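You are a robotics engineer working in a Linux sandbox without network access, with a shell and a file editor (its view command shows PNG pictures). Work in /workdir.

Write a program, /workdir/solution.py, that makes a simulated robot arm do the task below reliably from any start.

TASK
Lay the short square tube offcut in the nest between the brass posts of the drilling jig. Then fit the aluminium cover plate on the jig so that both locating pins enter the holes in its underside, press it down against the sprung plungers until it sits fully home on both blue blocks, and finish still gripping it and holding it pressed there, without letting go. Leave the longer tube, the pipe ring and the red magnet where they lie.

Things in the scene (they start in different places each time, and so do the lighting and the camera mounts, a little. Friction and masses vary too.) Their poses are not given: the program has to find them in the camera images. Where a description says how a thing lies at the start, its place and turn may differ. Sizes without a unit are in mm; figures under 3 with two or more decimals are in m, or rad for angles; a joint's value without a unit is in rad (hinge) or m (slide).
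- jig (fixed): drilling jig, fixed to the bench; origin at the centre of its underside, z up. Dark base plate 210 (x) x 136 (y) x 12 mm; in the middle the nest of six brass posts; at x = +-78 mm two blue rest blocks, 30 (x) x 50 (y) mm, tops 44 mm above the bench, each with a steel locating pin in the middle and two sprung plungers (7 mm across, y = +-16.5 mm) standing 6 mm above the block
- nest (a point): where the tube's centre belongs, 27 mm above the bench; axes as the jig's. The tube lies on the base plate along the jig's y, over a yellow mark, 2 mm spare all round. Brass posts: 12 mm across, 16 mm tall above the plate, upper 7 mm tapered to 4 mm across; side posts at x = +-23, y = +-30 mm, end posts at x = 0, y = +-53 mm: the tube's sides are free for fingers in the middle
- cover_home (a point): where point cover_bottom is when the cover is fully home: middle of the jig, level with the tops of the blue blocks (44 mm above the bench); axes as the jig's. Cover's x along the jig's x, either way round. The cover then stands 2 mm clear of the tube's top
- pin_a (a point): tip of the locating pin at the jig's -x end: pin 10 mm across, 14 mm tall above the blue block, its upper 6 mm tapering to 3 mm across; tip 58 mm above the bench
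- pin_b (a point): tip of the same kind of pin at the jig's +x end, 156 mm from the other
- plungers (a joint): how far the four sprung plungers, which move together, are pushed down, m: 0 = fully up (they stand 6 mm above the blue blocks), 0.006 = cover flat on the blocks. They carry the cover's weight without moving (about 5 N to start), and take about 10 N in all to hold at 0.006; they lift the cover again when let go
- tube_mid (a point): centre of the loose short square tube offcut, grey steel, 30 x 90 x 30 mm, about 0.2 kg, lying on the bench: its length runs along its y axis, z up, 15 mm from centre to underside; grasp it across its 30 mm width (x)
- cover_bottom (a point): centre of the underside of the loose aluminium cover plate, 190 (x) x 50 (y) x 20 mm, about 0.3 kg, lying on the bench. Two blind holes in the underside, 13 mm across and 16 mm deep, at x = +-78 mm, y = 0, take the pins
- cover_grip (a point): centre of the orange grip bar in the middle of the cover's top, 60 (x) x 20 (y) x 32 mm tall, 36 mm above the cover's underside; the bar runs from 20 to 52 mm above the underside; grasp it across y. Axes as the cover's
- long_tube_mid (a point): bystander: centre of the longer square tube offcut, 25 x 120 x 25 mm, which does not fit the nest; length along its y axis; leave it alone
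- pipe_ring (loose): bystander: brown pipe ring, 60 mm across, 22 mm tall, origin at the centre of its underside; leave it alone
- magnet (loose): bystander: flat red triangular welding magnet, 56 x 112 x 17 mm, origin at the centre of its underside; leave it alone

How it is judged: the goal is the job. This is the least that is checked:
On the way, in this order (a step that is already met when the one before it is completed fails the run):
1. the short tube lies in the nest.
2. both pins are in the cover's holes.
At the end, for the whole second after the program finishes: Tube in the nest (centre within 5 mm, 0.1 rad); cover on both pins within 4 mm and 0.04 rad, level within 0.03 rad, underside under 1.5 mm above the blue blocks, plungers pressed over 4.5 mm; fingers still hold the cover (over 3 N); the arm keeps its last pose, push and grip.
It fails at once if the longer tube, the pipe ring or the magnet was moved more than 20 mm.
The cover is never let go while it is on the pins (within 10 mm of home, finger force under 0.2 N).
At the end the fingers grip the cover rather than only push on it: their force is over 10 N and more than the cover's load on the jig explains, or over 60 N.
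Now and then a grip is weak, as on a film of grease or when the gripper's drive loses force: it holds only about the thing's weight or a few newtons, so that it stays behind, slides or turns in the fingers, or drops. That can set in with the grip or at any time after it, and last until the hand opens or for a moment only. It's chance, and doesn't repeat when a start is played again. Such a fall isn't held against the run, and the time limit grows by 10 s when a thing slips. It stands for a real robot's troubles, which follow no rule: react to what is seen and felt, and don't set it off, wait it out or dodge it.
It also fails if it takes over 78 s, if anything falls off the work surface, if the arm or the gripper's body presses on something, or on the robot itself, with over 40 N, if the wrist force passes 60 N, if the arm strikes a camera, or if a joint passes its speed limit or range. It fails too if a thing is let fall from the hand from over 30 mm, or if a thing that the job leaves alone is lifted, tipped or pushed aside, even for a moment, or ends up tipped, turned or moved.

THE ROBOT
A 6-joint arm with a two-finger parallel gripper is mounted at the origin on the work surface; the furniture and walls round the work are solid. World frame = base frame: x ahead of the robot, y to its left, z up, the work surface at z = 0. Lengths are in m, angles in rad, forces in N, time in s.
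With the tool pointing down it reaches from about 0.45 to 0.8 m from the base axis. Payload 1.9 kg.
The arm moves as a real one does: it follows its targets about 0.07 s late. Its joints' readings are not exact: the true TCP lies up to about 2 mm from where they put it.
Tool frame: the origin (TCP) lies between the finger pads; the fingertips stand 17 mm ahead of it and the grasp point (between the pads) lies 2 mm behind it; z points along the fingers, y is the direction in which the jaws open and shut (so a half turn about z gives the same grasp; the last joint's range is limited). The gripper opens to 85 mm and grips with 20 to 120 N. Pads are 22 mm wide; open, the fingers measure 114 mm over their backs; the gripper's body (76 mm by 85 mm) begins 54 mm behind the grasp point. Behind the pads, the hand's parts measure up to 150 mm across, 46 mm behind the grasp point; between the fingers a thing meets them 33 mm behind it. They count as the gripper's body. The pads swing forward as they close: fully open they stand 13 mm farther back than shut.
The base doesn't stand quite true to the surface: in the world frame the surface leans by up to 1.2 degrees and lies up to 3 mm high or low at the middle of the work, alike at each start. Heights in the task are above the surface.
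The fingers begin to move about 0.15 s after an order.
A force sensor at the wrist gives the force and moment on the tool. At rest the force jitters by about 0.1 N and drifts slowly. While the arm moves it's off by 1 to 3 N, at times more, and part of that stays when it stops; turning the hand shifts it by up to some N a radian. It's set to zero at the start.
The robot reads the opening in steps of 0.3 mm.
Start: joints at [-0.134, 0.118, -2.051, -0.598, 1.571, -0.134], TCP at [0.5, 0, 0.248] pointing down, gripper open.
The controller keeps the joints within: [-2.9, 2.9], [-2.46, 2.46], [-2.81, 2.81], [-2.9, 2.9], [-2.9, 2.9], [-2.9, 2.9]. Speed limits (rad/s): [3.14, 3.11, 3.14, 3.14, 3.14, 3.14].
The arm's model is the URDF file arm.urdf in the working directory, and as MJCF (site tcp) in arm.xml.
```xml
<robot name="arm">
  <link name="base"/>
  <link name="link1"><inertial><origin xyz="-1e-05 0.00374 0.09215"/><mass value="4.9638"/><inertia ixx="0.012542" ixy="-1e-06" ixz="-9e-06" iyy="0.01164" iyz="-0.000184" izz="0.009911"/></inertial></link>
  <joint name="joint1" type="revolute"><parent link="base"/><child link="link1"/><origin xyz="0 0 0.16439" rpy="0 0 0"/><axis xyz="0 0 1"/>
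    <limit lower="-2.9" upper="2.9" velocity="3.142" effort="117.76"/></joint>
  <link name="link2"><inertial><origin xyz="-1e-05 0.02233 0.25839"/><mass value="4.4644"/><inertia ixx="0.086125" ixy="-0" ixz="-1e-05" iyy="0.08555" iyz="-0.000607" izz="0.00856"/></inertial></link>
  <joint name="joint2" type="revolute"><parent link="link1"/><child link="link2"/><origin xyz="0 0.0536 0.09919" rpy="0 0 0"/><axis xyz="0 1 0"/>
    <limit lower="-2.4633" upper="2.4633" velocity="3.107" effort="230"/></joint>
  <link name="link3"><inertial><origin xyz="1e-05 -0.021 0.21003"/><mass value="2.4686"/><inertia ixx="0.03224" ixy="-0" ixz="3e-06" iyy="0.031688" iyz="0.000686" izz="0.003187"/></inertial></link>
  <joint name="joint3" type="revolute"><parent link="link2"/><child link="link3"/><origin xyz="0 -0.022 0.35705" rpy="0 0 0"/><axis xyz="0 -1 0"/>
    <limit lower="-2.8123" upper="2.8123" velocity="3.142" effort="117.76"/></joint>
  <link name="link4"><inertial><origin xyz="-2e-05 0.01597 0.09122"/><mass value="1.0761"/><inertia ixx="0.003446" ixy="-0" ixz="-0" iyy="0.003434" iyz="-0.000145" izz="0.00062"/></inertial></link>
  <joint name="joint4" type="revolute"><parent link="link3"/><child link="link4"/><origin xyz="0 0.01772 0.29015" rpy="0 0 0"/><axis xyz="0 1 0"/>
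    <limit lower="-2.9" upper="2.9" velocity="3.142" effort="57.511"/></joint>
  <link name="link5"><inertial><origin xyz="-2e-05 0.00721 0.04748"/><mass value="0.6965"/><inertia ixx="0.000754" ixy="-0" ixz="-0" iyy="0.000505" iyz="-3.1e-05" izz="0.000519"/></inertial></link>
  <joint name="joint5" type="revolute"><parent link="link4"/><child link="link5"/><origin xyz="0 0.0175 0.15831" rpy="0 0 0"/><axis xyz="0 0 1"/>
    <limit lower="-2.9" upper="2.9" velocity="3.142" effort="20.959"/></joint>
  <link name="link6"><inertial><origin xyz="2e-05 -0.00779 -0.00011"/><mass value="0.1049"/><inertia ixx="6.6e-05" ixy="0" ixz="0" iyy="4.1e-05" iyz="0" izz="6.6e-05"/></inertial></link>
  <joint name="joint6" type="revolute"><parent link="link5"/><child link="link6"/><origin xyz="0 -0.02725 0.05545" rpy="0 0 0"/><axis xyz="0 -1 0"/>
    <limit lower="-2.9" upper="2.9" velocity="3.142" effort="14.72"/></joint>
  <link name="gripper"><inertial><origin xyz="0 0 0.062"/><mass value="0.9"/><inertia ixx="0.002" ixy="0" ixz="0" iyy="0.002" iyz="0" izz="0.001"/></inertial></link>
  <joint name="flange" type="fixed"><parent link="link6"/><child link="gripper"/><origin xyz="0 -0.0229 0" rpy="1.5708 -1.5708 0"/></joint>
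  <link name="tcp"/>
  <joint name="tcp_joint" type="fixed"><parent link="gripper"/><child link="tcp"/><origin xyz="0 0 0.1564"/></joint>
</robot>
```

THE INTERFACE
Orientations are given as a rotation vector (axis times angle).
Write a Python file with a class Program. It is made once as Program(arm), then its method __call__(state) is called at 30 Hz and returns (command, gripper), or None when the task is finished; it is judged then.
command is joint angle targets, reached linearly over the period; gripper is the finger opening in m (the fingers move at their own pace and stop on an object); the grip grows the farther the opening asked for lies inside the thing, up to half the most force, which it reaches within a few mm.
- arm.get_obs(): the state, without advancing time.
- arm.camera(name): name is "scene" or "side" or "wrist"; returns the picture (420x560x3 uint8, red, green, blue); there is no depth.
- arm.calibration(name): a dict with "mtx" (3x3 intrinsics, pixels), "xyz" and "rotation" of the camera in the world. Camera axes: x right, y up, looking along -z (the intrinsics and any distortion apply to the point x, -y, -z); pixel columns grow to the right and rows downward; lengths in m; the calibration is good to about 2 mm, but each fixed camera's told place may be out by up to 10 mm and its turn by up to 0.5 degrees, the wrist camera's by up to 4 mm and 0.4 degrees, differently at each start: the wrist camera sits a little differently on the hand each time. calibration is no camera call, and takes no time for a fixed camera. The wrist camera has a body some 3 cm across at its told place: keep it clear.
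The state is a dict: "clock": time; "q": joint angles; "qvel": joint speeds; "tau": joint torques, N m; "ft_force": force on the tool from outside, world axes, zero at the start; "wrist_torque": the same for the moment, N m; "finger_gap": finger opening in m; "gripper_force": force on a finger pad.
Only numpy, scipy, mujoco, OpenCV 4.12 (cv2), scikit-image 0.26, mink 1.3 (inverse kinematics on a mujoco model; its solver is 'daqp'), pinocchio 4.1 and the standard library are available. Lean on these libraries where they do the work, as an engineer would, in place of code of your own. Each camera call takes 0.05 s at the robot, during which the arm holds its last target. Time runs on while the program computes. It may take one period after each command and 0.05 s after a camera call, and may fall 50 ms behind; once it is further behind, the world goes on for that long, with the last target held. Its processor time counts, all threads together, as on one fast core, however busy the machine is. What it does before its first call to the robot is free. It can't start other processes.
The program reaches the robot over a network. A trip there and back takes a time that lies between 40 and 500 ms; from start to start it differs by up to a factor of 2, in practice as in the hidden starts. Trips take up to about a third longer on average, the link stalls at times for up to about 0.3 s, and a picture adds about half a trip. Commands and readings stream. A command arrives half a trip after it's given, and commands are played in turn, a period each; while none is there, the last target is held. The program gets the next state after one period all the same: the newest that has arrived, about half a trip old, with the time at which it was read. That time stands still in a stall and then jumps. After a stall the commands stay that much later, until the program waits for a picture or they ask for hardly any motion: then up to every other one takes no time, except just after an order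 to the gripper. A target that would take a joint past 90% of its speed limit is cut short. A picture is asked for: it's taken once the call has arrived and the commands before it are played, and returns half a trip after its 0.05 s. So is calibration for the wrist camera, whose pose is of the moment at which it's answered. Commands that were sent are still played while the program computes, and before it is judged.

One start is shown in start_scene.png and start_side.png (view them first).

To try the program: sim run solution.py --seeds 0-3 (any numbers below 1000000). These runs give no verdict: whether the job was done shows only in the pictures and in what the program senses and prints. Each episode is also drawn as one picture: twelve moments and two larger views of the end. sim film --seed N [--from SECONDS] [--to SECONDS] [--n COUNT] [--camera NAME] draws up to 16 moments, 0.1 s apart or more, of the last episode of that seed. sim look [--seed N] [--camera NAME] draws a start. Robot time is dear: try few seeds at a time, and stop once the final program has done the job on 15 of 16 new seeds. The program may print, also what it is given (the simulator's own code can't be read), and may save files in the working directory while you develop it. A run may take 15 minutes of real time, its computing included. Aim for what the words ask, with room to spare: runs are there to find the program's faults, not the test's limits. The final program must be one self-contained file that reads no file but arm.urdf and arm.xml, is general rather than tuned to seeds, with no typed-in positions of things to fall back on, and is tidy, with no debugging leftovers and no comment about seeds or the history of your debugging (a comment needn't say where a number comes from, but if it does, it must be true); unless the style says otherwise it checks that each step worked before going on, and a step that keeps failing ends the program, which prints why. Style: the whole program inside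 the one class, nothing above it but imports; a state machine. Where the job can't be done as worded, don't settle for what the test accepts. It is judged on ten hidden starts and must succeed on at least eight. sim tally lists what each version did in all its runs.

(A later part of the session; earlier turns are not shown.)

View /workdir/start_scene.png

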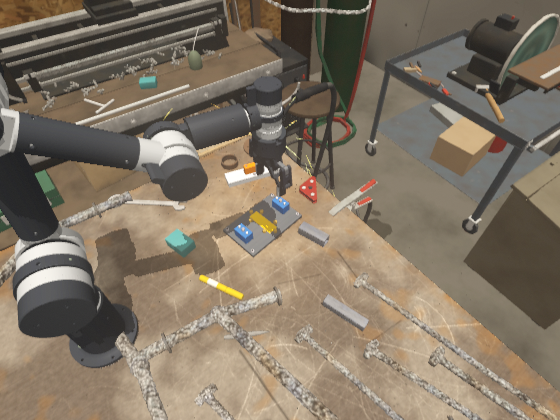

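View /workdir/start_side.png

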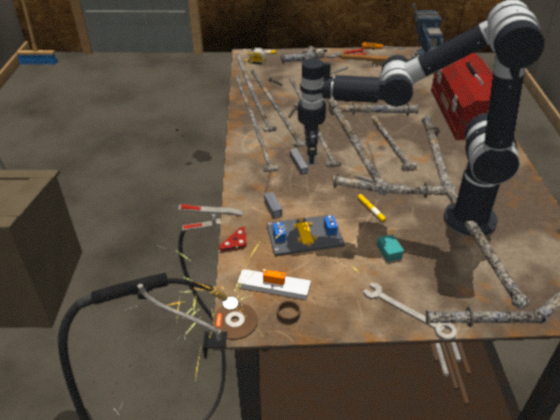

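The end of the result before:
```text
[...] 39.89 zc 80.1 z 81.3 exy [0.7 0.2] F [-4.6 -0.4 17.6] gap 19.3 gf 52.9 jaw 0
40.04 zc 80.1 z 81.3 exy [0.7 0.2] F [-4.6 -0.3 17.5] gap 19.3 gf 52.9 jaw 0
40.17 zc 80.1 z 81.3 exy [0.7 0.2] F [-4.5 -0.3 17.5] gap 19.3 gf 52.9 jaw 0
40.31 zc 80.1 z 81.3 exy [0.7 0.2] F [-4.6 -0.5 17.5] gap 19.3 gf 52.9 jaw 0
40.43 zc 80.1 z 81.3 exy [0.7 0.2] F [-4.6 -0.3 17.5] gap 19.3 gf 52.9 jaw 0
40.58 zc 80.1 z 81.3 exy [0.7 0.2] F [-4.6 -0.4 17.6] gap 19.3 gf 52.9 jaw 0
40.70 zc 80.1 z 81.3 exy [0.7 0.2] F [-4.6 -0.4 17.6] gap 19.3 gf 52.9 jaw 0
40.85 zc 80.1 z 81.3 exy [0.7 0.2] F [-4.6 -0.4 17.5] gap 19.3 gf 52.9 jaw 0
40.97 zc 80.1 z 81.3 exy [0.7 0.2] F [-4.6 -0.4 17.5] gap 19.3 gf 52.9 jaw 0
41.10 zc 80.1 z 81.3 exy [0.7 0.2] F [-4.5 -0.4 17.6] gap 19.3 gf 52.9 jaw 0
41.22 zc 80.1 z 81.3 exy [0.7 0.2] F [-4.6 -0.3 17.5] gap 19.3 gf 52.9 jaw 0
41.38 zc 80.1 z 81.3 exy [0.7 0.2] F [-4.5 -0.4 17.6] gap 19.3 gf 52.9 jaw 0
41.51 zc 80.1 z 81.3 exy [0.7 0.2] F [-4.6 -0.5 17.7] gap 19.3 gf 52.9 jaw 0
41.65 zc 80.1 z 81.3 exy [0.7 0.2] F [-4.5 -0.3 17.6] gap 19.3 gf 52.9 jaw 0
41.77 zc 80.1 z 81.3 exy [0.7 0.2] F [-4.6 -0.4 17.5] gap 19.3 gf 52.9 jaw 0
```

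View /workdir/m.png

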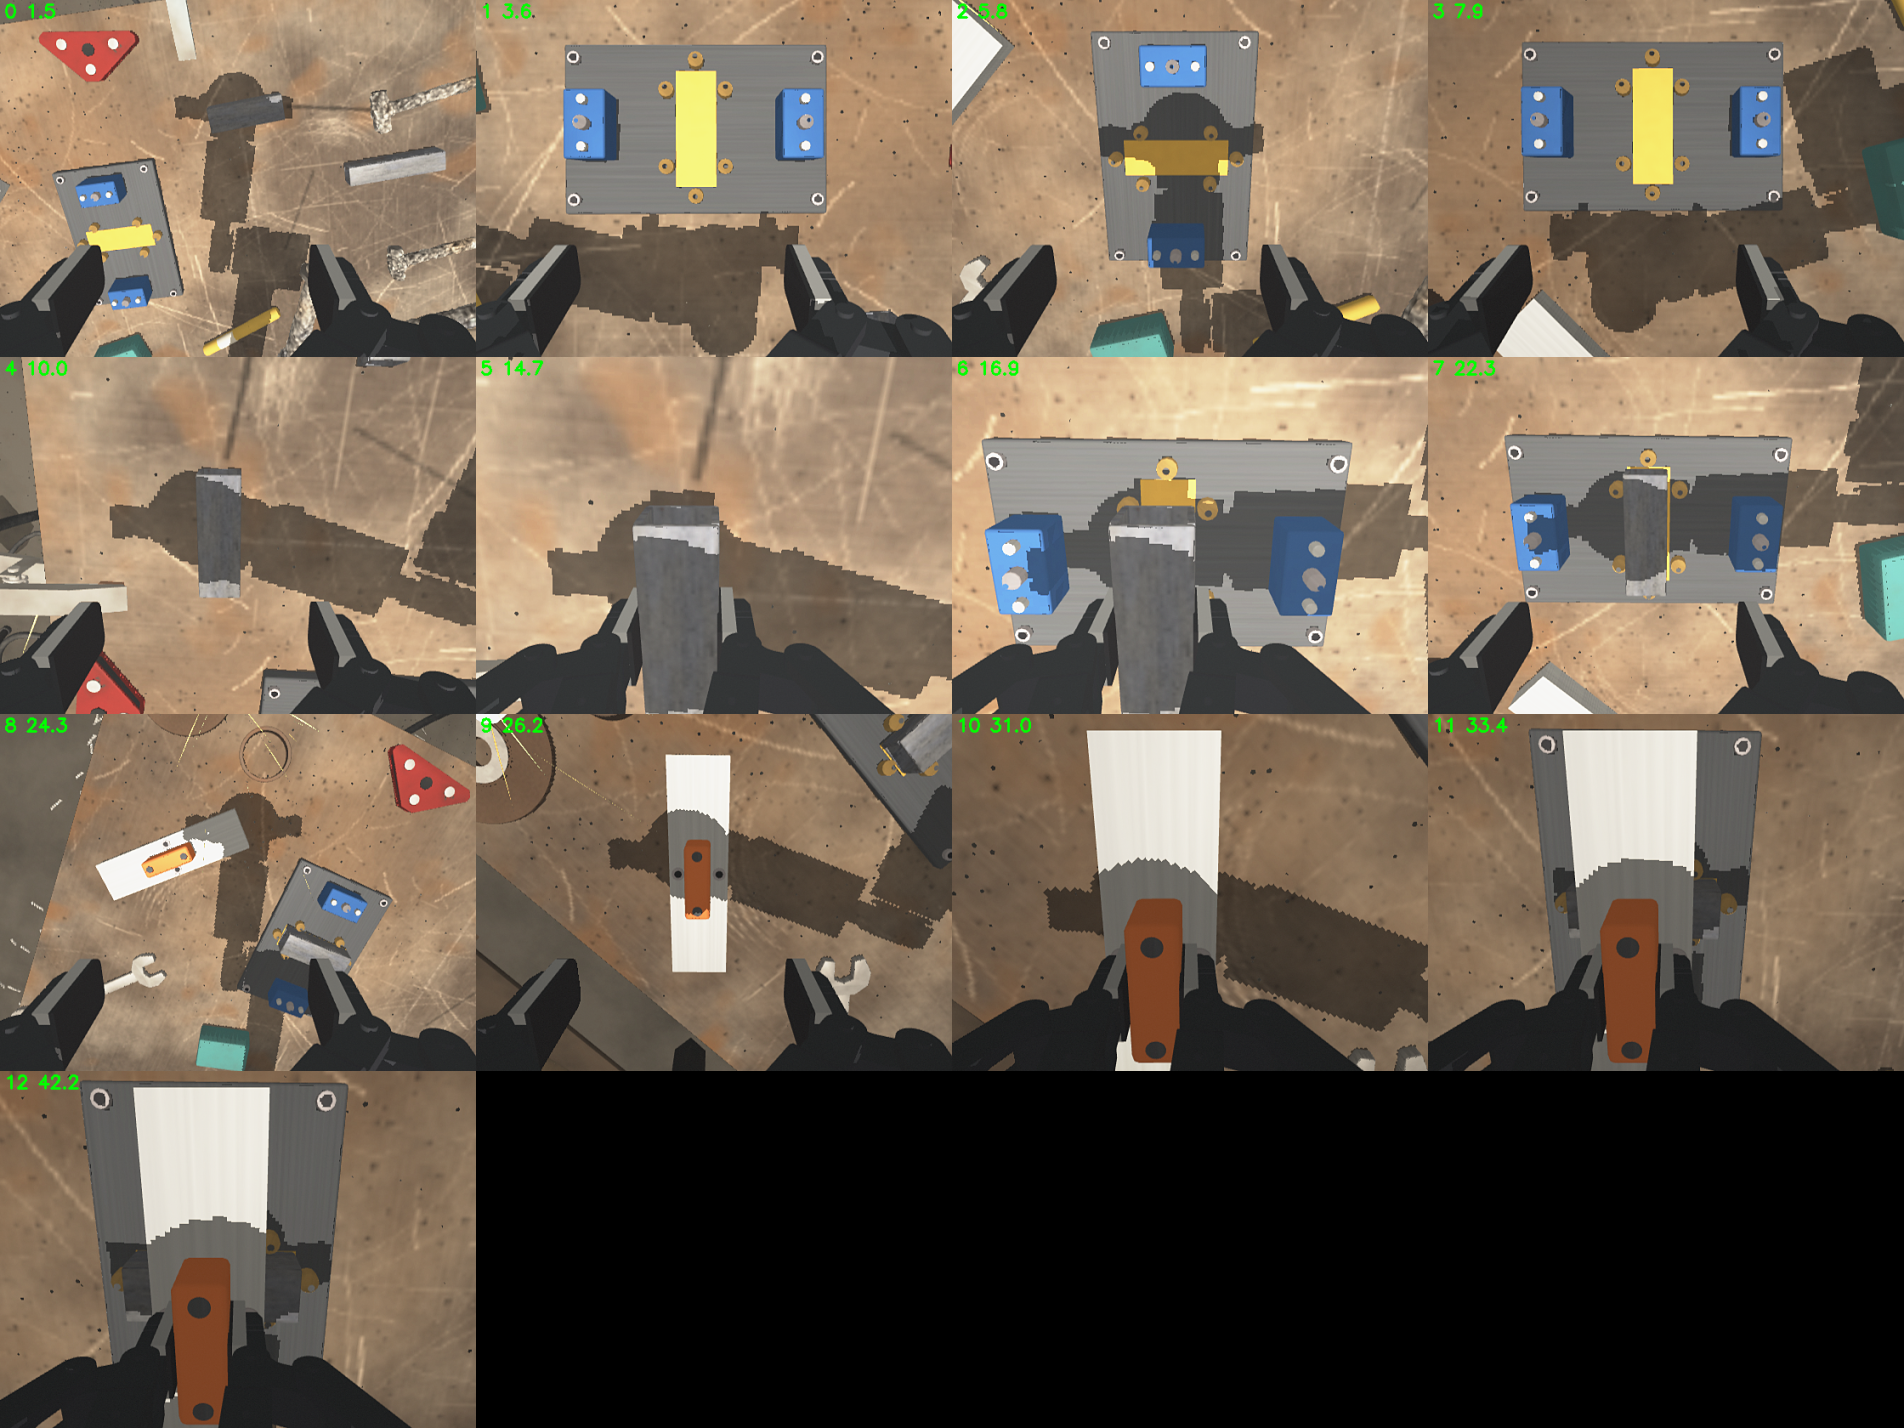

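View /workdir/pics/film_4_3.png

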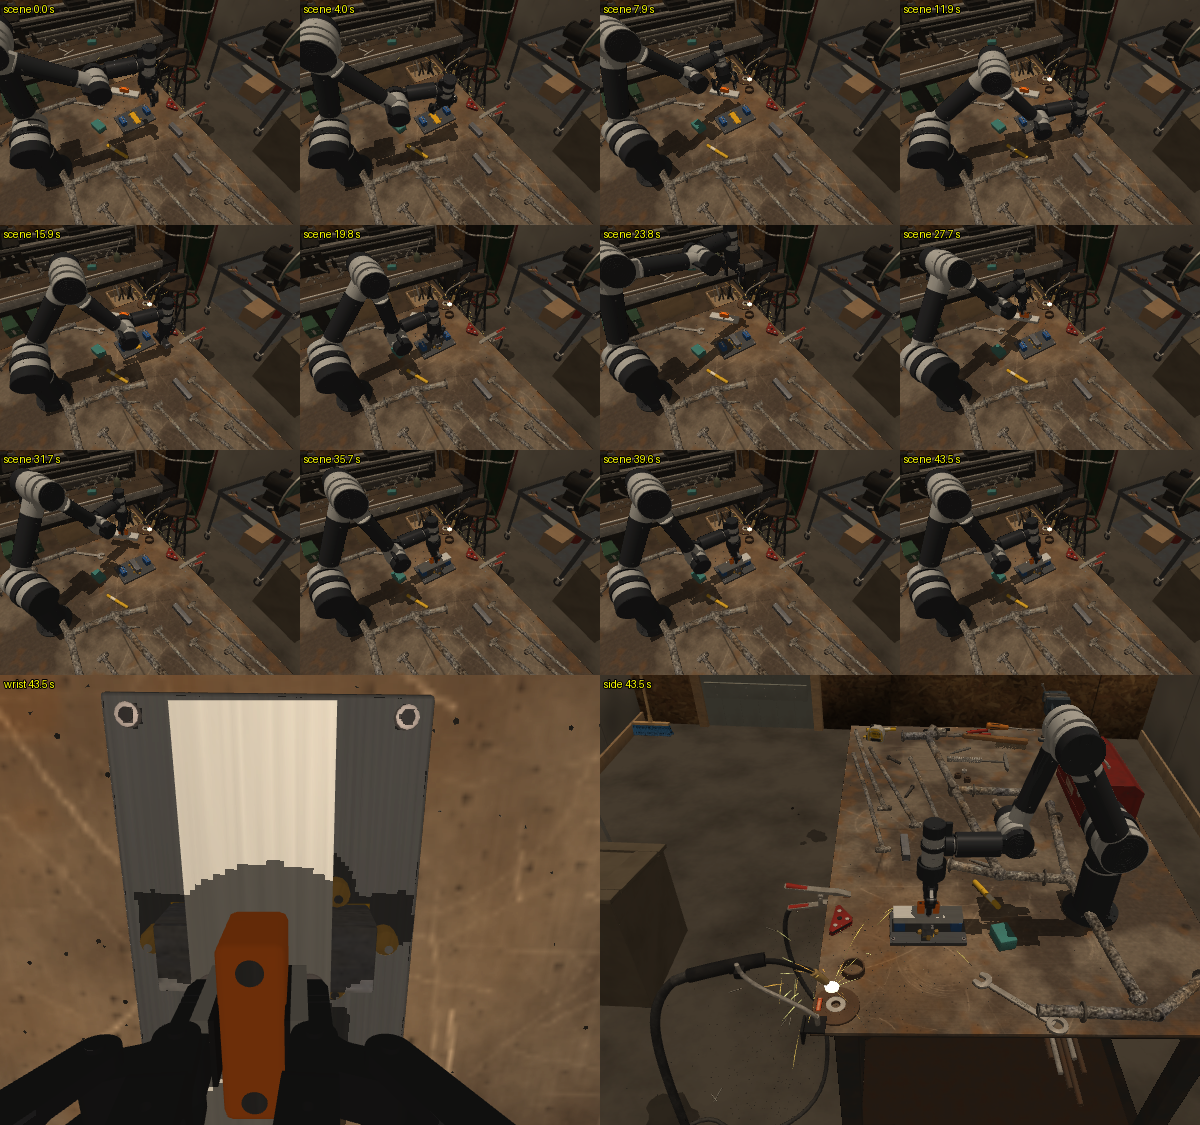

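```bash
cd /workdir; cat > solution.py <<'E'
from collections import Counter
from types import SimpleNamespace

import cv2
import mink
import mujoco
import numpy as np
from scipy.optimize import least_squares
from scipy.spatial.transform import Rotation


class Program:
    """Lays the short tube in the jig's nest, then fits the cover and holds it pressed home.

    A state machine: each state is a generator that yields one command per period and returns
    the next state. Things are located by fitting box models to edges in wrist camera pictures.
    Poses are 4x4 matrices; a thing's frame is at the centre of its underside, x along its length.
    """

    PERIOD = 1 / 30
    MAX_TRIES = 5
    OPEN = .085
    DOWN = np.diag([1., -1., -1., 1.])
    CORNERS = np.array([(x, y, z) for x in (-.5, .5) for y in (-.5, .5) for z in (-.5, .5)])

    # Boxes that make up each thing: centre, size, edge radius, colour.
    SHAPES = {
        "jig": [((0, 0, .006), (.210, .136, .012), .0025, "grey"),
                ((-.078, 0, .028), (.030, .050, .032), .0025, "blue"),
                ((.078, 0, .028), (.030, .050, .032), .0025, "blue")],
        "tube": [((0, 0, .015), (.090, .030, .030), 0, "grey")],
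        "cover": [((0, 0, .010), (.190, .050, .020), 0, "grey"),
                  ((0, 0, .036), (.060, .020, .032), .0025, "orange")],
    }
    # width: between the pads; grip: TCP above the underside; view: TCP height for a close look;
    # carry: underside above the bench in transit; seat, turn: its place on the jig;
    # guide: height above the seat at which posts or pins begin.
    TUBE = SimpleNamespace(name="tube", width=.030, grip=.023, view=.14, carry=.072,
                           seat=.012, turn=np.pi / 2, guide=.016)
    COVER = SimpleNamespace(name="cover", width=.020, grip=.042, view=.19, carry=.085,
                            seat=.044, turn=0, guide=.014)

    # How far a fitted pose is expected to lie from its guess: x, y, z, roll, pitch, yaw.
    ROUGH = (.02, .02, .004, .015, .015, .3)
    ON_BENCH = (.02, .02, .002, .005, .005, .3)
    ANY_WAY = (.008, .008, .006, .1, .15, .15)
    IN_HAND = (.003, .001, .004, .005, .04, .005)
    MOUNT = (.0025, .0025, .0025, .004, .004, .004)

    FIRM_GRIP = 20   # N on a pad
    PRESS = 16       # N; the plungers take about 10

    def __init__(self, arm):
        cv2.setNumThreads(1)
        self.arm = arm
        model = mujoco.MjModel.from_xml_path("arm.xml")
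        self.commanded = mink.Configuration(model)
        self.measured = mink.Configuration(model)
        self.task = mink.FrameTask("tcp", "site", position_cost=1., orientation_cost=1.)
        self.limits = [mink.ConfigurationLimit(model)]

        self.obs = arm.get_obs()
        self.commanded.update(self.obs["q"])
        self.goal = self.tool_pose()
        self.jaw = self.OPEN
        self.stale = 0            # periods for which no new reading has come
        self.delays = []          # how long each picture took: a measure of the link's delay

        told = arm.calibration("wrist")
        self.mtx = np.array(told["mtx"])
        self.mount = np.linalg.inv(self.goal) @ self.frame(told["xyz"], told["rotation"]) @ self.DOWN
        self.bearings = [-.1, .4, -.45, .15]   # directions from the base in which to survey
        self.surveys = {}

        self.jig = np.eye(4)      # its xy plane also serves as the bench's surface
        self.item = self.TUBE
        self.lying = None         # where the item is, or was when last held
        self.free_spot = None     # where it was picked from the bench
        self.in_hand = None       # its pose in the tool frame while it is held
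        self.jig_views = []       # pictures of it, if it has fallen on the jig
        self.trouble = "none"
        self.machine = self.run()

    def __call__(self, state):
        self.stale = self.stale + 1 if state["clock"] <= self.obs["clock"] else 0
        self.obs = state
        if self.in_hand is not None and self.holding():
            self.lying = self.tool_pose() @ self.in_hand
        return next(self.machine, None)

    def run(self):
        tries = Counter()
        state = self.find_jig
        while state is not None:
            step = f"{state.__name__} ({self.item.name})"
            tries[step] += 1
            if tries[step] > self.MAX_TRIES:
                print(f"Giving up: {step} was tried {self.MAX_TRIES} times. Last trouble: {self.trouble}.")
                return
            state = yield from state()
        print("Done: the tube is in the nest and the cover is held pressed home.")

    def recover(self, trouble, state):
        self.trouble = trouble
        print(f"{self.obs['clock']:.1f} s: {trouble}; going to {state.__name__}")
        return state

    # ---------------------------------------------------------------- states

    def find_jig(self):
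        pose = yield from self.survey("jig")
        if pose is None:
            return self.recover("the jig is not in sight", self.find_jig)
        self.jig = self.nearest_turn(pose)
        return self.measure_jig

    def measure_jig(self):
        """Look from three sides, which fixes both the jig's pose and the camera's place on the hand."""
        views = []
        for turn, tilt, height in ((np.pi / 2, .3, .15), (0, 0, .19), (-np.pi / 2, .3, .15)):
            above = self.jig @ self.frame((0, 0, height), (0, 0, turn)) @ self.DOWN
            yield from self.move(above @ self.frame((-.25 * tilt, 0, 0), (0, tilt, 0)))
            views.append((yield from self.look()))
        jig, mount, support = self.fit("jig", self.jig, views, (.02, .02, .01, .03, .03, .1),
                                       reaches=(16, 10, 6, 3, 2, 2), calibrate=True)
        if support < .7:
            self.forget_surveys()
            return self.recover("the jig's outline does not match", self.find_jig)
        self.jig, self.mount = jig, mount
        return self.find_item

    def find_item(self):
        self.jig_views = []
        self.lying = yield from self.survey(self.item.name)
        if self.lying is None:
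            return self.recover(f"the {self.item.name} is not in sight", self.find_item)
        return self.grasp

    def find_again(self):
        """Open the empty hand and look for the item where it was last held."""
        self.in_hand, self.jig_views = None, []
        self.forget_surveys()
        x, y, _ = (np.linalg.inv(self.jig) @ self.lying)[:3, 3]
        turn = self.heading(self.goal) - self.heading(self.jig)
        above = self.jig @ self.frame((x, y, .2), (0, 0, turn)) @ self.DOWN
        yield from self.move(self.raised(self.goal, max(0, .12 - self.height(self.goal))))
        self.jaw = self.OPEN
        yield from self.move(above)
        view = yield from self.look()
        pose = self.detect(self.item.name, view)
        if pose is None and np.hypot(x, y) < .22:
            yield from self.move(above @ self.frame((-.02, .07, .03), (.25, .15, 0)))
            self.jig_views = [view, (yield from self.look())]
            pose = self.detect_on_jig()
        if pose is None:
            return self.find_item
        self.lying = pose
        if self.item is self.TUBE and self.is_home(pose):
            return self.check_nest
        return self.grasp

    def grasp(self):
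        item = self.item
        self.lying = self.nearest_turn(self.lying)
        yield from self.move(self.lying @ self.frame((0, 0, item.view)) @ self.DOWN)
        view = yield from self.look()
        if self.jig_views:
            pose, _, support = self.fit(item.name, self.lying, self.jig_views + [view], self.ANY_WAY, by_colour=False)
        else:
            pose, _, support = self.fit(item.name, self.lying, [view], self.ON_BENCH)
        if support < (.5 if self.jig_views else .7):
            return self.recover(f"the {item.name} does not match from close by", self.find_again)
        self.lying = pose
        if not self.jig_views:
            self.free_spot = pose

        self.jaw = item.width + .018
        yield from self.move(pose @ self.frame((0, 0, item.grip + .032)) @ self.DOWN)
        yield from self.settle()
        if (yield from self.lower(.032, .006, 8, self.obs["ft_force"], self.goal[:3, 2])):
            if self.height(self.goal, pose) > item.grip + .004:
                return self.recover(f"the fingers met something beside the {item.name}", self.find_again)
        yield from self.move(pose @ self.frame((0, 0, item.grip)) @ self.DOWN)
        yield from self.settle()
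        self.jaw = 0.
        yield from self.wait(1. + self.delay(), until=lambda: self.obs["gripper_force"] > self.FIRM_GRIP)
        yield from self.wait(.1)
        if not self.gripping_firmly():
            yield from self.release()
            return self.recover(f"no firm grip on the {item.name}", self.grasp)
        self.in_hand = self.DOWN @ self.frame((0, 0, -item.grip))
        return self.lift

    def lift(self):
        yield from self.move(self.raised(self.goal, .025), .04)
        return (yield from self.check_grip(self.carry))

    def carry(self):
        yield from self.move(self.raised(self.goal, self.item.carry - .025))
        if self.holding():
            yield from self.move(self.holding_at(self.home(), self.item.carry - self.item.seat))
        return (yield from self.check_grip(self.seat_tube if self.item is self.TUBE else self.press_cover))

    def back_off(self):
        """Lift the item clear of the posts or pins for another try."""
        yield from self.move(self.holding_at(self.home(), self.item.carry - self.item.seat), .04)
        return (yield from self.check_grip(self.seat_tube if self.item is self.TUBE else self.press_cover))

    def put_back(self):
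        """Set a badly held item down on the bench, to take it afresh."""
        spot = self.nearest_turn(self.free_spot)
        if np.linalg.norm((self.lying - spot)[:2, 3]) > .02:
            yield from self.move(self.raised(self.goal, max(0, self.item.carry - self.height(self.lying))), .1)
            yield from self.move(self.holding_at(spot, self.item.carry), .15)
        if self.holding():
            yield from self.move(self.holding_at(spot, .025), .1)
            yield from self.settle()
            yield from self.lower(self.height(self.goal, spot) - self.item.grip + .002, .002, 8, self.obs["ft_force"])
            yield from self.release()
        return self.find_again

    def seat_tube(self):
        yield from self.insert(soft_travel=0, force=5)
        if self.holding() and not self.is_home(self.lying):
            return self.recover("the tube stopped short of the nest's floor", self.back_off)
        yield from self.release()
        return self.check_nest

    def check_nest(self):
        home = self.home()
        yield from self.move(home @ self.frame((0, 0, self.TUBE.view)) @ self.DOWN)
        self.jaw = self.OPEN
        view = yield from self.look()
        pose, _, support = self.fit("tube", home, [view], (.002, .002, .002, .02, .02, .03),
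                                    reaches=(5, 3, 2), by_colour=False)
        if support < .5 or not self.is_home(pose):
            return self.recover("the tube is not seen in the nest", self.find_again)
        self.item = self.COVER
        return self.find_item

    def press_cover(self):
        zero = yield from self.insert(soft_travel=.006, force=self.PRESS)
        for _ in range(3):
            if not self.gripping_firmly():
                break
            view = yield from self.look(settle=False)
            pose, _, support = self.fit("cover", self.lying, [view], self.IN_HAND, by_colour=False, in_view=.3)
            if support < .5 or not self.is_home(pose):
                return self.recover("the cover is not seen fully home", self.back_off)
            yield from self.wait(.2)
            if self.push(zero) > self.PRESS - 2 and self.gripping_firmly():
                return None
            yield from self.lower(self.finger_travel(), .0006, self.PRESS, zero)
            yield from self.wait(self.delay() + .2)
        return self.recover("the cover is not held firmly against the blocks", self.back_off)

    # ---------------------------------------------------------------- handling

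    def holding(self):
        return self.obs["finger_gap"] > self.item.width - .006

    def gripping_firmly(self):
        return abs(self.obs["finger_gap"] - self.item.width) < .004 and self.obs["gripper_force"] > self.FIRM_GRIP

    def check_grip(self, next_state):
        """Measure the item's pose in the hand; go on only if it is held well."""
        name = self.item.name
        view = yield from self.look()
        if not self.holding():
            return self.recover(f"the {name} slipped out of the hand", self.find_again)
        pose, _, support = self.fit(name, view.tool @ self.in_hand, [view], self.IN_HAND,
                                    reaches=(16, 10, 6, 3, 2), by_colour=False, in_view=.3)
        if support < .5:
            return self.recover(f"the {name} is not where it was in the hand", self.put_back)
        held = self.DOWN @ np.linalg.inv(view.tool) @ pose
        x, z, pitch = held[0, 3], held[2, 3], -np.arcsin(held[2, 0])
        self.in_hand = self.DOWN @ self.frame((x, 0, z), (0, pitch, 0))   # the pads fix the rest
        if abs(x) > .008 or -z - self.item.grip > .008 or abs(pitch) > .12:
            return self.recover(f"the {name} has shifted in the hand", self.put_back)
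        if not self.gripping_firmly() and next_state != self.seat_tube:   # the nest is the nearest place to let go
            return self.recover(f"the grip on the {name} is weak", self.put_back)
        return next_state

    def insert(self, soft_travel, force):
        """Lower the item into its place until it pushes with the given force; returns the free-hanging force."""
        start = self.item.guide + .005
        yield from self.move(self.holding_at(self.home(), start), .06)
        yield from self.settle()
        zero = self.obs["ft_force"]
        yield from self.lower(start - .002 - soft_travel / 2, .0025, 3.5 + soft_travel * 1000, zero)
        yield from self.lower(self.finger_travel(), .0007, force, zero)
        yield from self.wait(self.delay() + .1)
        return zero

    def finger_travel(self):
        """How far down the hand may yet go at the jig, allowing for the pads to slide on the item."""
        return self.height(self.goal, self.home()) - self.item.grip + (.004 if self.item is self.TUBE else .011)

    def release(self):
        self.in_hand = None
        self.jaw = self.item.width + .016
        yield from self.wait(1. + self.delay(), until=lambda: self.obs["finger_gap"] > self.jaw - .003)

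    def home(self):
        return self.nearest_turn(self.jig @ self.frame((0, 0, self.item.seat), (0, 0, self.item.turn)))

    def is_home(self, pose):
        error = np.linalg.inv(self.home()) @ pose
        return (np.hypot(*error[:2, 3]) < .0045 and error[2, 3] < .003
                and abs(error[1, 0]) < .09 and abs(error[2, 0]) < .06)

    def holding_at(self, pose, height):
        """The tool pose that holds the item at a height above the given pose."""
        return self.raised(pose, height) @ np.linalg.inv(self.in_hand)

    # ---------------------------------------------------------------- geometry

    @staticmethod
    def frame(xyz=(0, 0, 0), rotvec=(0, 0, 0)):
        pose = np.eye(4)
        pose[:3, :3] = cv2.Rodrigues(np.array(rotvec, float))[0]
        pose[:3, 3] = xyz
        return pose

    @staticmethod
    def heading(pose):
        return np.arctan2(pose[1, 0], pose[0, 0])

    def height(self, pose, over=None):
        return (np.linalg.inv(self.jig if over is None else over) @ pose)[2, 3]

    def raised(self, pose, height):
        return self.frame(self.jig[:3, 2] * height) @ pose

    def nearest_turn(self, pose):
        """The pose or its half turn, whichever the wrist reaches sooner within its range."""
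        def cost(option):
            wrist = self.heading(option) - np.arctan2(option[1, 3], option[0, 3])
            return abs(self.heading(option) - self.heading(self.goal)) + 10 * (abs(wrist) > 2.2)
        return min((pose, pose @ self.frame(rotvec=(0, 0, np.pi))), key=cost)

    def tool_pose(self):
        self.measured.update(self.obs["q"])
        return self.measured.get_transform_frame_to_world("tcp", "site").as_matrix()

    # ---------------------------------------------------------------- motion

    def command(self, pose):
        self.goal = pose
        self.task.set_target(mink.SE3.from_matrix(pose))
        for _ in range(2):
            step = mink.solve_ik(self.commanded, [self.task], 1., "daqp", damping=1e-6, limits=self.limits)
            self.commanded.integrate_inplace(step, 1.)
        return self.commanded.q, self.jaw

    def delay(self):
        return max(.2, np.median(self.delays))

    def push(self, zero):
        return (self.obs["ft_force"] - zero) @ self.jig[:3, 2]

    def wait(self, seconds, until=lambda: False):
        for _ in range(round(seconds / self.PERIOD)):
            yield self.command(self.goal)
            if until():
                return

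    def settle(self):
        yield from self.wait(1.5, until=lambda: abs(self.obs["q"] - self.commanded.q).max() < .002
                             and abs(self.obs["qvel"]).max() < .012)

    def move(self, target, speed=.22):
        """Minimum-jerk move, in cylindrical coordinates so that the hand keeps its distance from the base."""
        def coordinates(pose):
            angles = Rotation.from_matrix((pose @ self.DOWN)[:3, :3]).as_euler("ZYX")
            return np.r_[np.hypot(*pose[:2, 3]), np.arctan2(pose[1, 3], pose[0, 3]), pose[2, 3], angles]

        start = coordinates(self.goal)
        change = coordinates(target) - start
        distance = np.linalg.norm((target - self.goal)[:3, 3])
        turn = abs(change[3:] - (change[1], 0, 0)).max()
        seconds = max(distance / speed, np.sqrt(distance / .15), turn / 1.1, np.sqrt(turn / 1.5))
        for u in np.linspace(0, 1, int(seconds / self.PERIOD) + 2)[1:]:
            radius, bearing, z, *angles = start + change * u ** 3 * (10 - 15 * u + 6 * u * u)
            yield self.command(self.frame((radius * np.cos(bearing), radius * np.sin(bearing), z),
                                          Rotation.from_euler("ZYX", angles).as_rotvec()) @ self.DOWN)

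    def lower(self, distance, overrun, force, zero, direction=None):
        """Go down, giving way to side forces; returns True if the force limit ended the move.

        The speed is such that the hand goes about `overrun` further before it can react.
        """
        direction = -self.jig[:3, 2] if direction is None else direction
        while distance > 1e-6:
            felt = self.obs["ft_force"] - zero
            if -felt @ direction > force:
                return True
            shift = np.zeros(3)
            if self.stale < 2:
                share = self.PERIOD / self.delay()
                step = min(distance, overrun * share)
                side = felt - (felt @ direction) * direction
                shift = step * direction + 6e-5 * share * side * (1 - 4 / max(4, np.linalg.norm(side)))
                distance -= step
            yield self.command(self.frame(shift) @ self.goal)
        return False

    # ---------------------------------------------------------------- pictures

    def look(self, settle=True):
        if settle:
            yield from self.settle()
        asked = self.obs["clock"]
        picture = self.arm.camera("wrist")
        self.obs = self.arm.get_obs()
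        self.delays.append(self.obs["clock"] - asked)
        return self.make_view(picture, self.tool_pose(), self.obs["finger_gap"])

    def survey(self, name):
        """Search the bench within reach from high up, reusing earlier pictures."""
        for bearing in self.bearings:
            if bearing not in self.surveys:
                yield from self.move(self.frame(rotvec=(0, 0, bearing)) @ self.frame((.62, 0, .33)) @ self.DOWN)
                self.surveys[bearing] = yield from self.look()
            pose = self.detect(name, self.surveys[bearing])
            if pose is not None:
                return pose
        self.forget_surveys()
        return None

    def forget_surveys(self):
        self.surveys = {}
        self.bearings.append(self.bearings.pop(0))

    def make_view(self, picture, tool, gap):
        """`warmth`, log(red / blue), tells things from the brown bench in light and shadow alike;
        `clear` marks the pixels that the fingers do not hide."""
        rgb = picture.astype(np.float32) + 4
        warmth = np.log(rgb[..., 0] / rgb[..., 2])
        clear = np.zeros(warmth.shape, np.uint8)
        clear[2:-2, 2:-2] = 1
        back = .013 * (gap / self.OPEN) ** 2
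        for side in (-1, 1):
            for centre, size in (((0, side * (gap / 2 + .005), -.003 - back), (.026, .016, .042)),
                                 ((0, side * (gap / 2 + .018), -.040 - back), (.036, .040, .036))):
                hull = self.project(np.linalg.inv(self.mount), centre + self.CORNERS * size)
                cv2.fillConvexPoly(clear, cv2.convexHull(hull.astype(np.int32)), 0)
        tint = warmth - np.float32(np.percentile(warmth[clear > 0], 75))
        colours = {"grey": -tint / .25, "blue": (-tint - .6) / .2, "orange": (tint - .4) / .2}
        return SimpleNamespace(rgb=rgb, warmth=warmth, light=np.log(rgb[..., 1]), tool=tool,
                               colours={name: np.clip(image, 0, 1) for name, image in colours.items()},
                               clear=clear.astype(np.float32))

    def project(self, to_camera, points):
        p = (points @ to_camera[:3, :3].T + to_camera[:3, 3]) @ self.mtx.T
        return p[..., :2] / p[..., 2:]

    @staticmethod
    def sample(image, pixels):
        return cv2.remap(image, pixels.astype(np.float32), None, cv2.INTER_LINEAR)

    # ---------------------------------------------------------------- model fitting

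    def outline(self, name, to_camera, creases):
        """Points on the boxes' silhouettes (and on their sharp inner edges, if `creases`), with the outward
        normal in the picture and the sign of the step in warmth along it."""
        eye = np.linalg.inv(to_camera)[:3, 3]
        rows = []
        for centre, size, radius, colour in self.SHAPES[name]:
            ray, half = eye - centre, np.array(size) / 2 - radius
            for along, i, j in ((0, 1, 2), (1, 2, 0), (2, 0, 1)):
                for si, sj in ((1, 1), (1, -1), (-1, 1), (-1, -1)):
                    di, dj = si * ray[i] - half[i], sj * ray[j] - half[j]   # positive: that face is seen
                    if not (di * dj < 0 or creases and radius == 0 and min(di, dj) > 0):
                        continue
                    outward = np.zeros(3)
                    outward[[i, j]] = np.array([si * dj, -sj * di]) * np.sign(dj) / np.hypot(di, dj)
                    normal = to_camera[:2, :3] @ outward
                    count = max(2, int(size[along] / .004))
                    row = np.zeros((count, 6))
                    row[:, along] = (np.arange(count) * 2 / (count - 1) - 1) * (half[along] - .002)
                    row[:, i], row[:, j] = si * half[i], sj * half[j]
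                    row[:, :3] += centre + radius * outward
                    row[:, 3:] = *normal / np.hypot(*normal), -1 if colour == "orange" else 1
                    rows.append(row)
        rows = np.vstack(rows)
        return rows[:, :3], rows[:, 3:5], rows[:, 5]

    def match_edges(self, name, to_camera, view, reach, by_colour):
        """For each outline point, find the picture's edge within `reach` pixels along its normal.

        On the bench, edges are steps in warmth; over the grey jig, steps in brightness must serve too.
        """
        points, normals, sign = self.outline(name, to_camera, creases=not by_colour)
        pixels = self.project(to_camera, points)
        offsets = np.arange(-reach - 1, reach + 1.1, .5)
        rays = pixels[:, None] + offsets[:, None] * normals[:, None]
        visible = self.sample(view.clear, rays).min(axis=1) > .9
        warmth = self.sample(view.warmth, rays)
        steps = (warmth[:, 4:] - warmth[:, :-4]) * sign[:, None]
        if not by_colour:
            light = self.sample(view.light, rays)
            steps = abs(steps) + .6 * abs(light[:, 4:] - light[:, :-4])
        best = np.argmax(steps * (1 - .4 * (offsets[2:-2] / reach) ** 2), axis=1)
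        found = visible & (steps[np.arange(len(best)), best] > .08)
        pixels = pixels + offsets[best + 2, None] * normals
        if by_colour:   # sub-pixel place, from the share of the warmer colour in the pixels across the edge
            across = sign[:, None, None] * np.linspace(-2, 2, 9)[:, None] * normals[:, None]
            rgb = self.sample(view.rgb, pixels[:, None] + across)
            mix = rgb[..., 0] * rgb[:, :1, 2] - rgb[..., 2] * rgb[:, :1, 0]
            share = np.clip(mix / np.maximum(mix[:, -1:], 1), 0, 1)
            pixels += (sign * (2.25 - share.sum(axis=1) / 2))[:, None] * normals
        return SimpleNamespace(points=points[found], normals=normals[found], pixels=pixels[found], visible=visible)

    def edge_errors(self, to_camera, edges):
        return ((self.project(to_camera, edges.points) - edges.pixels) * edges.normals).sum(axis=1)

    def colour_match(self, name, to_camera, view):
        """The share of the topmost box's upper face that shows in its own colour."""
        centre, size, _, colour = self.SHAPES[name][-1]
        face = np.dstack([*np.mgrid[-.4:.4:9j, -.3:.3:3j], np.full((9, 3), .5)])
        pixels = self.project(to_camera, centre + face * size)
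        clear = self.sample(view.clear, pixels)
        return np.sum(clear * (self.sample(view.colours[colour], pixels) > .1)) / max(clear.sum(), 1)

    def fit(self, name, guess, views, spread, reaches=(10, 6, 3, 2), by_colour=True, calibrate=False, in_view=.7):
        """Refine a pose, and the camera's mount if `calibrate`, by robust least squares on the edges.

        Returns the pose, the mount and the support: the share of the visible outline that lies on an edge,
        marked down if less than `in_view` of the outline is visible.
        """
        scale = np.array(spread + self.MOUNT if calibrate else spread)

        def unpack(x):
            d = x * scale
            pose = guess @ self.frame(d[:3], d[3:6])
            mount = self.mount @ self.frame(d[6:9], d[9:]) if calibrate else self.mount
            return pose, mount, [np.linalg.inv(view.tool @ mount) @ pose for view in views]

        def errors(x):
            return np.concatenate([self.edge_errors(*pair) for pair in zip(unpack(x)[2], edges)])

        def residuals(x):
            e = errors(x) / (reach / 4)
            return np.r_[.5 * np.sign(e) * np.sqrt(np.log1p(e * e)), x]

        x = np.zeros(len(scale))
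        for reach in reaches:
            edges = [self.match_edges(name, to_camera, view, reach, by_colour)
                     for to_camera, view in zip(unpack(x)[2], views)]
            x = least_squares(residuals, x, method="lm", ftol=1e-3, max_nfev=12 * len(x)).x
        pose, mount, to_cameras = unpack(x)
        visible = np.concatenate([e.visible for e in edges])
        support = np.sum(abs(errors(x)) < 1) / max(visible.sum(), in_view * len(visible))
        if not by_colour:
            support *= np.mean([self.colour_match(name, *pair) for pair in zip(to_cameras, views)])
        return pose, mount, support

    def detect(self, name, view):
        """Find a thing lying flat on the bench: match its footprint in a plan view, then fit the best matches."""
        cell, n = .003, 240
        camera = np.linalg.inv(self.jig) @ view.tool @ self.mount
        centre = camera[:3, 3] - camera[:3, 2] * camera[2, 3] / camera[2, 2]
        ticks = (np.arange(n) - n // 2) * cell
        grid = centre + np.dstack([*np.meshgrid(ticks, ticks), np.zeros((n, n))])
        u, v = np.meshgrid(ticks[n // 2 - 46:n // 2 + 47], ticks[n // 2 - 46:n // 2 + 47])
        yaws = np.linspace(0, np.pi, 24, endpoint=False)
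        score = np.zeros((len(yaws), n, n), np.float32)
        for (x, _, z), size, _, colour in self.SHAPES[name]:
            plan = self.sample(view.colours[colour] * view.clear, self.project(np.linalg.inv(camera), grid + (0, 0, z)))
            for k, yaw in enumerate(yaws):
                outside = np.maximum(abs(u * np.cos(yaw) + v * np.sin(yaw) - x) - size[0] / 2,
                                     abs(v * np.cos(yaw) - u * np.sin(yaw)) - size[1] / 2)
                inside, ring = outside < 0, (outside > 0) & (outside < .012)
                score[k] += cv2.filter2D(plan, -1, inside / inside.sum() - ring / ring.sum())
        peaks = score.max(axis=0) / len(self.SHAPES[name])
        if name != "jig":
            peaks[(abs(grid[..., 0]) < .11) & (abs(grid[..., 1]) < .075)] = 0
        best, best_support = None, .7
        for _ in range(8):
            _, peak, _, (col, row) = cv2.minMaxLoc(peaks)
            if peak < .25 or best_support > .9:
                break
            guess = self.jig @ self.frame(grid[row, col], (0, 0, yaws[score[:, row, col].argmax()]))
            pose, _, support = self.fit(name, guess, [view], self.ROUGH)
            if support > best_support:
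                best, best_support = pose, support
            cv2.circle(peaks, (col, row), 12, 0, -1)
        return best

    def detect_on_jig(self):
        """Find an item that has fallen on the jig: fit those of its possible resting poses that look best."""
        name, views = self.item.name, self.jig_views
        cameras = [np.linalg.inv(view.tool @ self.mount) for view in views]

        def likeness(pose):
            total = 0
            for camera, view in zip(cameras, views):
                edges = self.match_edges(name, camera @ pose, view, 8, by_colour=False)
                errors = self.edge_errors(camera @ pose, edges)
                near = np.exp(-(errors / 4) ** 2).sum() / len(edges.visible)
                total += near * self.colour_match(name, camera @ pose, view)
            return total

        guesses = sorted(self.resting_poses(), key=likeness, reverse=True)[:16]
        fits = [self.fit(name, guess, views, self.ANY_WAY, by_colour=False) for guess in guesses]
        pose, _, support = max(fits, key=lambda fit: fit[2])
        return pose if support > .5 else None

    def resting_poses(self):
        """Poses in which the item comes to rest when dropped on a model of the jig near where it was last held."""
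        def boxes(name, **frame):
            return [dict(type=mujoco.mjtGeom.mjGEOM_BOX, pos=centre, size=np.array(size) / 2)
                    for centre, size, _, _ in self.SHAPES[name]]

        def pegs(places, radius, top):
            return [dict(type=mujoco.mjtGeom.mjGEOM_CAPSULE, pos=(sx * x, sy * y, top - .008 - radius), size=(radius, .008, 0))
                    for x, y in places for sx in (-1, 1) for sy in (-1, 1) if (x or sx > 0) and (y or sy > 0)]

        fixed = (boxes("jig") + pegs([(.023, .030), (0, .053)], .006, .028) + pegs([(.078, .0165)], .0035, .050)
                 + [dict(type=mujoco.mjtGeom.mjGEOM_PLANE, size=(1, 1, 1))])
        pins = pegs([(.078, 0)], .005, .058)
        if self.item is self.COVER:
            fixed.append(dict(type=mujoco.mjtGeom.mjGEOM_BOX, pos=(0, 0, .027), size=(.015, .045, .015)))
        spec = mujoco.MjSpec()
        spec.option.timestep = .004
        for geom in fixed + pins:
            spec.worldbody.add_geom(**geom)
        body = spec.worldbody.add_body()
        body.add_freejoint()
        for geom in boxes(self.item.name):
            body.add_geom(**geom)
        model = spec.compile()
        data = mujoco.MjData(model)

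        last = np.linalg.inv(self.jig) @ self.lying
        random = np.random.default_rng(len(self.delays))
        poses = [self.home(), self.raised(self.home(), .006)]
        for scatter in np.linspace(.2, 1, 500):
            dx, dy, turn = random.normal(0, (.025, .025, .35)) * scatter
            yaw = self.heading(last) + turn
            mujoco.mj_resetData(model, data)
            data.qpos[:] = last[0, 3] + dx, last[1, 3] + dy, .06, np.cos(yaw / 2), 0, 0, np.sin(yaw / 2)
            mujoco.mj_step(model, data, nstep=110)
            pose = self.frame(data.xpos[1])
            pose[:3, :3] = data.xmat[1].reshape(3, 3)
            if self.item is self.TUBE:   # any of its four sides may be the top
                axis = self.frame((0, 0, .015))
                pose = max((pose @ axis @ self.frame(rotvec=(k * np.pi / 2, 0, 0)) @ np.linalg.inv(axis)
                            for k in range(4)), key=lambda option: option[2, 2])
            if pose[2, 2] > .7:
                poses.append(self.jig @ pose)
        return poses
E
cat > dev_tail.py <<'E'

import pickle
Base = Program
class Program(Base):
    DROP=None
    def __init__(self, arm):
        self.log=[]; self.pics=[]; self.cur=None; self.dropped={}; self.quiet=False; self.force_open=0
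        super().__init__(arm); self.m0=self.mount; self.tag=int(arm.calibration('scene')['xyz'][0]*1e6)
    def sh(self,T): return np.r_[T[:3,3]*1e3,np.degrees(Rotation.from_matrix(T[:3,:3]).as_euler('ZYX'))].round(1).tolist()
    def make_view(self,picture,tool,gap):
        self.pics.append(dict(picture=picture,tool=tool,gap=gap,mount=self.mount,jig=self.jig,item=self.item.name,t=self.obs['clock'],in_hand=self.in_hand,mtx=self.mtx,lying=self.lying,state=self.cur))
        return super().make_view(picture,tool,gap)
    def detect(self,name,view):
        self.quiet=True; r=super().detect(name,view); self.quiet=False; return r
    def detect_on_jig(self):
        self.quiet=True; r=super().detect_on_jig(); self.quiet=False
        print('   on jig',None if r is None else self.sh(np.linalg.inv(self.jig)@r),'last',self.sh(np.linalg.inv(self.jig)@self.lying)); return r
    def fit(self,name,guess,views,spread,*a,**k):
        p,m,s=super().fit(name,guess,views,spread,*a,**k)
        if not self.quiet:
            o=['  %.1f'%self.obs['clock'],self.cur,name,'%.2f'%s]
            if self.in_hand is not None: o+=['hand',self.sh(self.DOWN@np.linalg.inv(views[0].tool)@p)]
            if self.cur in('check_nest','press_cover'): o+=['home',self.sh(np.linalg.inv(self.home())@p)]
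            elif self.in_hand is None: o+=[self.sh(p)]
            if k.get('calibrate'): o+=['mount',self.sh(np.linalg.inv(self.m0)@m)]
            print(*o)
        return p,m,s
    def __call__(self,st):
        try:
            r=super().__call__(st)
            if r is not None: self.cur=self.machine.gi_frame.f_locals['state'].__name__
        except Exception:
            import traceback; print(traceback.format_exc()); r=None
        if self.DROP and r is not None: r=self.inject(r)
        self.log.append(np.r_[st['clock'],self.goal[:3,3],self.tool_pose()[:3,3],st['ft_force'],st['finger_gap'],st['gripper_force'],self.jaw,st['wrist_torque']])
        if r is None:
            print('  end',self.tag,'F',st['ft_force'].round(1),'grip',round(st['gripper_force'],1),'delay',round(self.delay(),2))
            pickle.dump((np.array(self.log),self.pics),open('d/r_%d.pkl'%self.tag,'wb'))
        return r
E
cat > off.py <<'E'
import numpy as np,pickle,sys,cv2,time
from solution import Program,Rotation
class Arm:
    def get_obs(s): return dict(q=np.array([-0.134, 0.118, -2.051, -0.598, 1.571, -0.134]),clock=0)
    def calibration(s,n): return dict(mtx=np.eye(3),xyz=(0,0,0),rotation=(0,0,0))
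s=Program(Arm())
def sh(T): return np.r_[T[:3,3]*1e3,np.degrees(Rotation.from_matrix(T[:3,:3]).as_euler('ZYX'))].round(1).tolist()
def load(tag): return pickle.load(open(f'd/r_{tag}.pkl','rb'))[1]
def use(p):
    s.mtx,s.mount,s.jig,s.goal=p['mtx'],p['mount'],p['jig'],p['tool']; s.item=s.TUBE if p['item']=='tube' else s.COVER; s.lying=p.get('lying')
    return s.make_view(p['picture'],p['tool'],p['gap'])
def draw(v,name,pose):
    im=(v.rgb[...,::-1]-4).astype('uint8').copy(); im[v.clear<.5,1]=90
    T=np.linalg.inv(v.tool@s.mount)@pose
    for px in s.project(T,s.outline(name,T,True)[0]): cv2.circle(im,tuple(px.round().astype(int)),1,(0,0,255),-1)
    return im
E
cat > t3.py <<'E'
from off import *
P=load(182211);O=[]
for i in (5,6,10,11,12):
    p=P[i];v=use(p)
    for d in ((0,0,0,0),(.003,0,.005,0),(0,0,0,.08),(0,0,-.008,0)):
        g=v.tool@p['in_hand']@s.frame(d[:3],(0,d[3],0))
        q,_,sup=s.fit(p['item'],g,[v],s.IN_HAND,reaches=(16,10,6,3,2),by_colour=False,in_view=.3)
        print(i,d,sh(s.DOWN@np.linalg.inv(v.tool)@q),round(sup,2),sh(np.linalg.inv(s.home())@q) if i==12 else '')
        if not any(d): O.append(draw(v,p['item'],q))
for i in (3,7):
    v=use(P[7]); h=s.home(); v=s.make_view(P[i]['picture'],P[i]['tool'],.085); q,_,sup=s.fit('tube',h,[v],(.002, .002, .002, .02, .02, .03),reaches=(5, 3, 2), by_colour=False); print(i,sh(np.linalg.inv(h)@q),sup)
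O.append(draw(v,'tube',q))
cv2.imwrite('m.png',np.vstack([np.hstack(O[:3]),np.hstack(O[3:])]))
s.lying=s.home(); t=time.time(); R=s.resting_poses(); print(len(R),time.time()-t)
s.jig_views=[v,v]; t=time.time(); print(sh(np.linalg.inv(h)@s.detect_on_jig()),time.time()-t)
E
python t3.py
```

View /workdir/m.png

```text
5 (0, 0, 0, 0) [-0.9, -0.1, -24.5, 0.0, -0.2, 0.1] 0.98 
5 (0.003, 0, 0.005, 0) [-0.9, -0.1, -24.4, 0.0, -0.3, 0.1] 0.98 
5 (0, 0, 0, 0.08) [2.3, -0.0, -22.4, 0.0, 6.3, 0.0] 0.48 
5 (0, 0, -0.008, 0) [4.5, 0.1, -27.3, -0.1, 1.4, -0.0] 0.5 
6 (0, 0, 0, 0) [-0.7, -0.2, -23.4, -0.0, -0.0, -0.0] 0.97 
6 (0.003, 0, 0.005, 0) [-0.7, -0.2, -23.4, 0.0, -0.1, -0.0] 0.97 
6 (0, 0, 0, 0.08) [-1.1, -0.2, -23.4, -0.0, 2.1, -0.1] 0.74 
6 (0, 0, -0.008, 0) [-0.9, -0.1, -24.6, 0.0, -0.3, -0.0] 0.95 
10 (0, 0, 0, 0) [0.1, -0.1, -42.1, 0.3, -1.1, 0.1] 0.86 
10 (0.003, 0, 0.005, 0) [0.1, -0.1, -42.1, 0.3, -1.0, 0.1] 0.86 
10 (0, 0, 0, 0.08) [-0.1, -0.1, -41.6, 0.4, -0.3, 0.1] 0.72 
10 (0, 0, -0.008, 0) [0.1, -0.0, -42.2, 0.3, -1.1, 0.1] 0.85 
11 (0, 0, 0, 0) [0.1, -0.0, -42.0, 0.3, -1.1, 0.1] 0.79 
11 (0.003, 0, 0.005, 0) [0.1, -0.1, -42.1, 0.4, -1.1, 0.1] 0.86 
11 (0, 0, 0, 0.08) [-0.1, -0.1, -41.6, 0.4, -0.4, 0.1] 0.79 
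11 (0, 0, -0.008, 0) [0.2, -0.0, -42.2, 0.3, -1.3, 0.1] 0.86 
12 (0, 0, 0, 0) [-0.2, -0.1, -39.8, 0.3, -0.8, 0.1] 0.86 [0.7, 0.1, -0.6, 0.4, -1.0, 0.1]
12 (0.003, 0, 0.005, 0) [-0.2, -0.1, -39.7, 0.3, -0.7, 0.1] 0.86 [0.6, 0.1, -0.5, 0.3, -0.9, 0.1]
12 (0, 0, 0, 0.08) [-0.4, -0.1, -39.2, 0.4, -0.2, 0.1] 0.8 [0.5, 0.0, -0.0, 0.4, -0.4, 0.1]
12 (0, 0, -0.008, 0) [-0.1, -0.1, -40.1, 0.3, -1.0, 0.1] 0.86 [0.7, 0.1, -0.9, 0.3, -1.2, 0.1]
3 [-0.2, -1.0, -4.2, 0.1, 0.1, -0.0] 0.0
7 [-1.0, 1.5, -1.4, 0.0, -0.1, 0.6] 0.9367088607594937
502 0.4616532325744629
[0.5, -1.5, 13.3, 0.5, 7.2, -1.7] 1.1802868843078613
```

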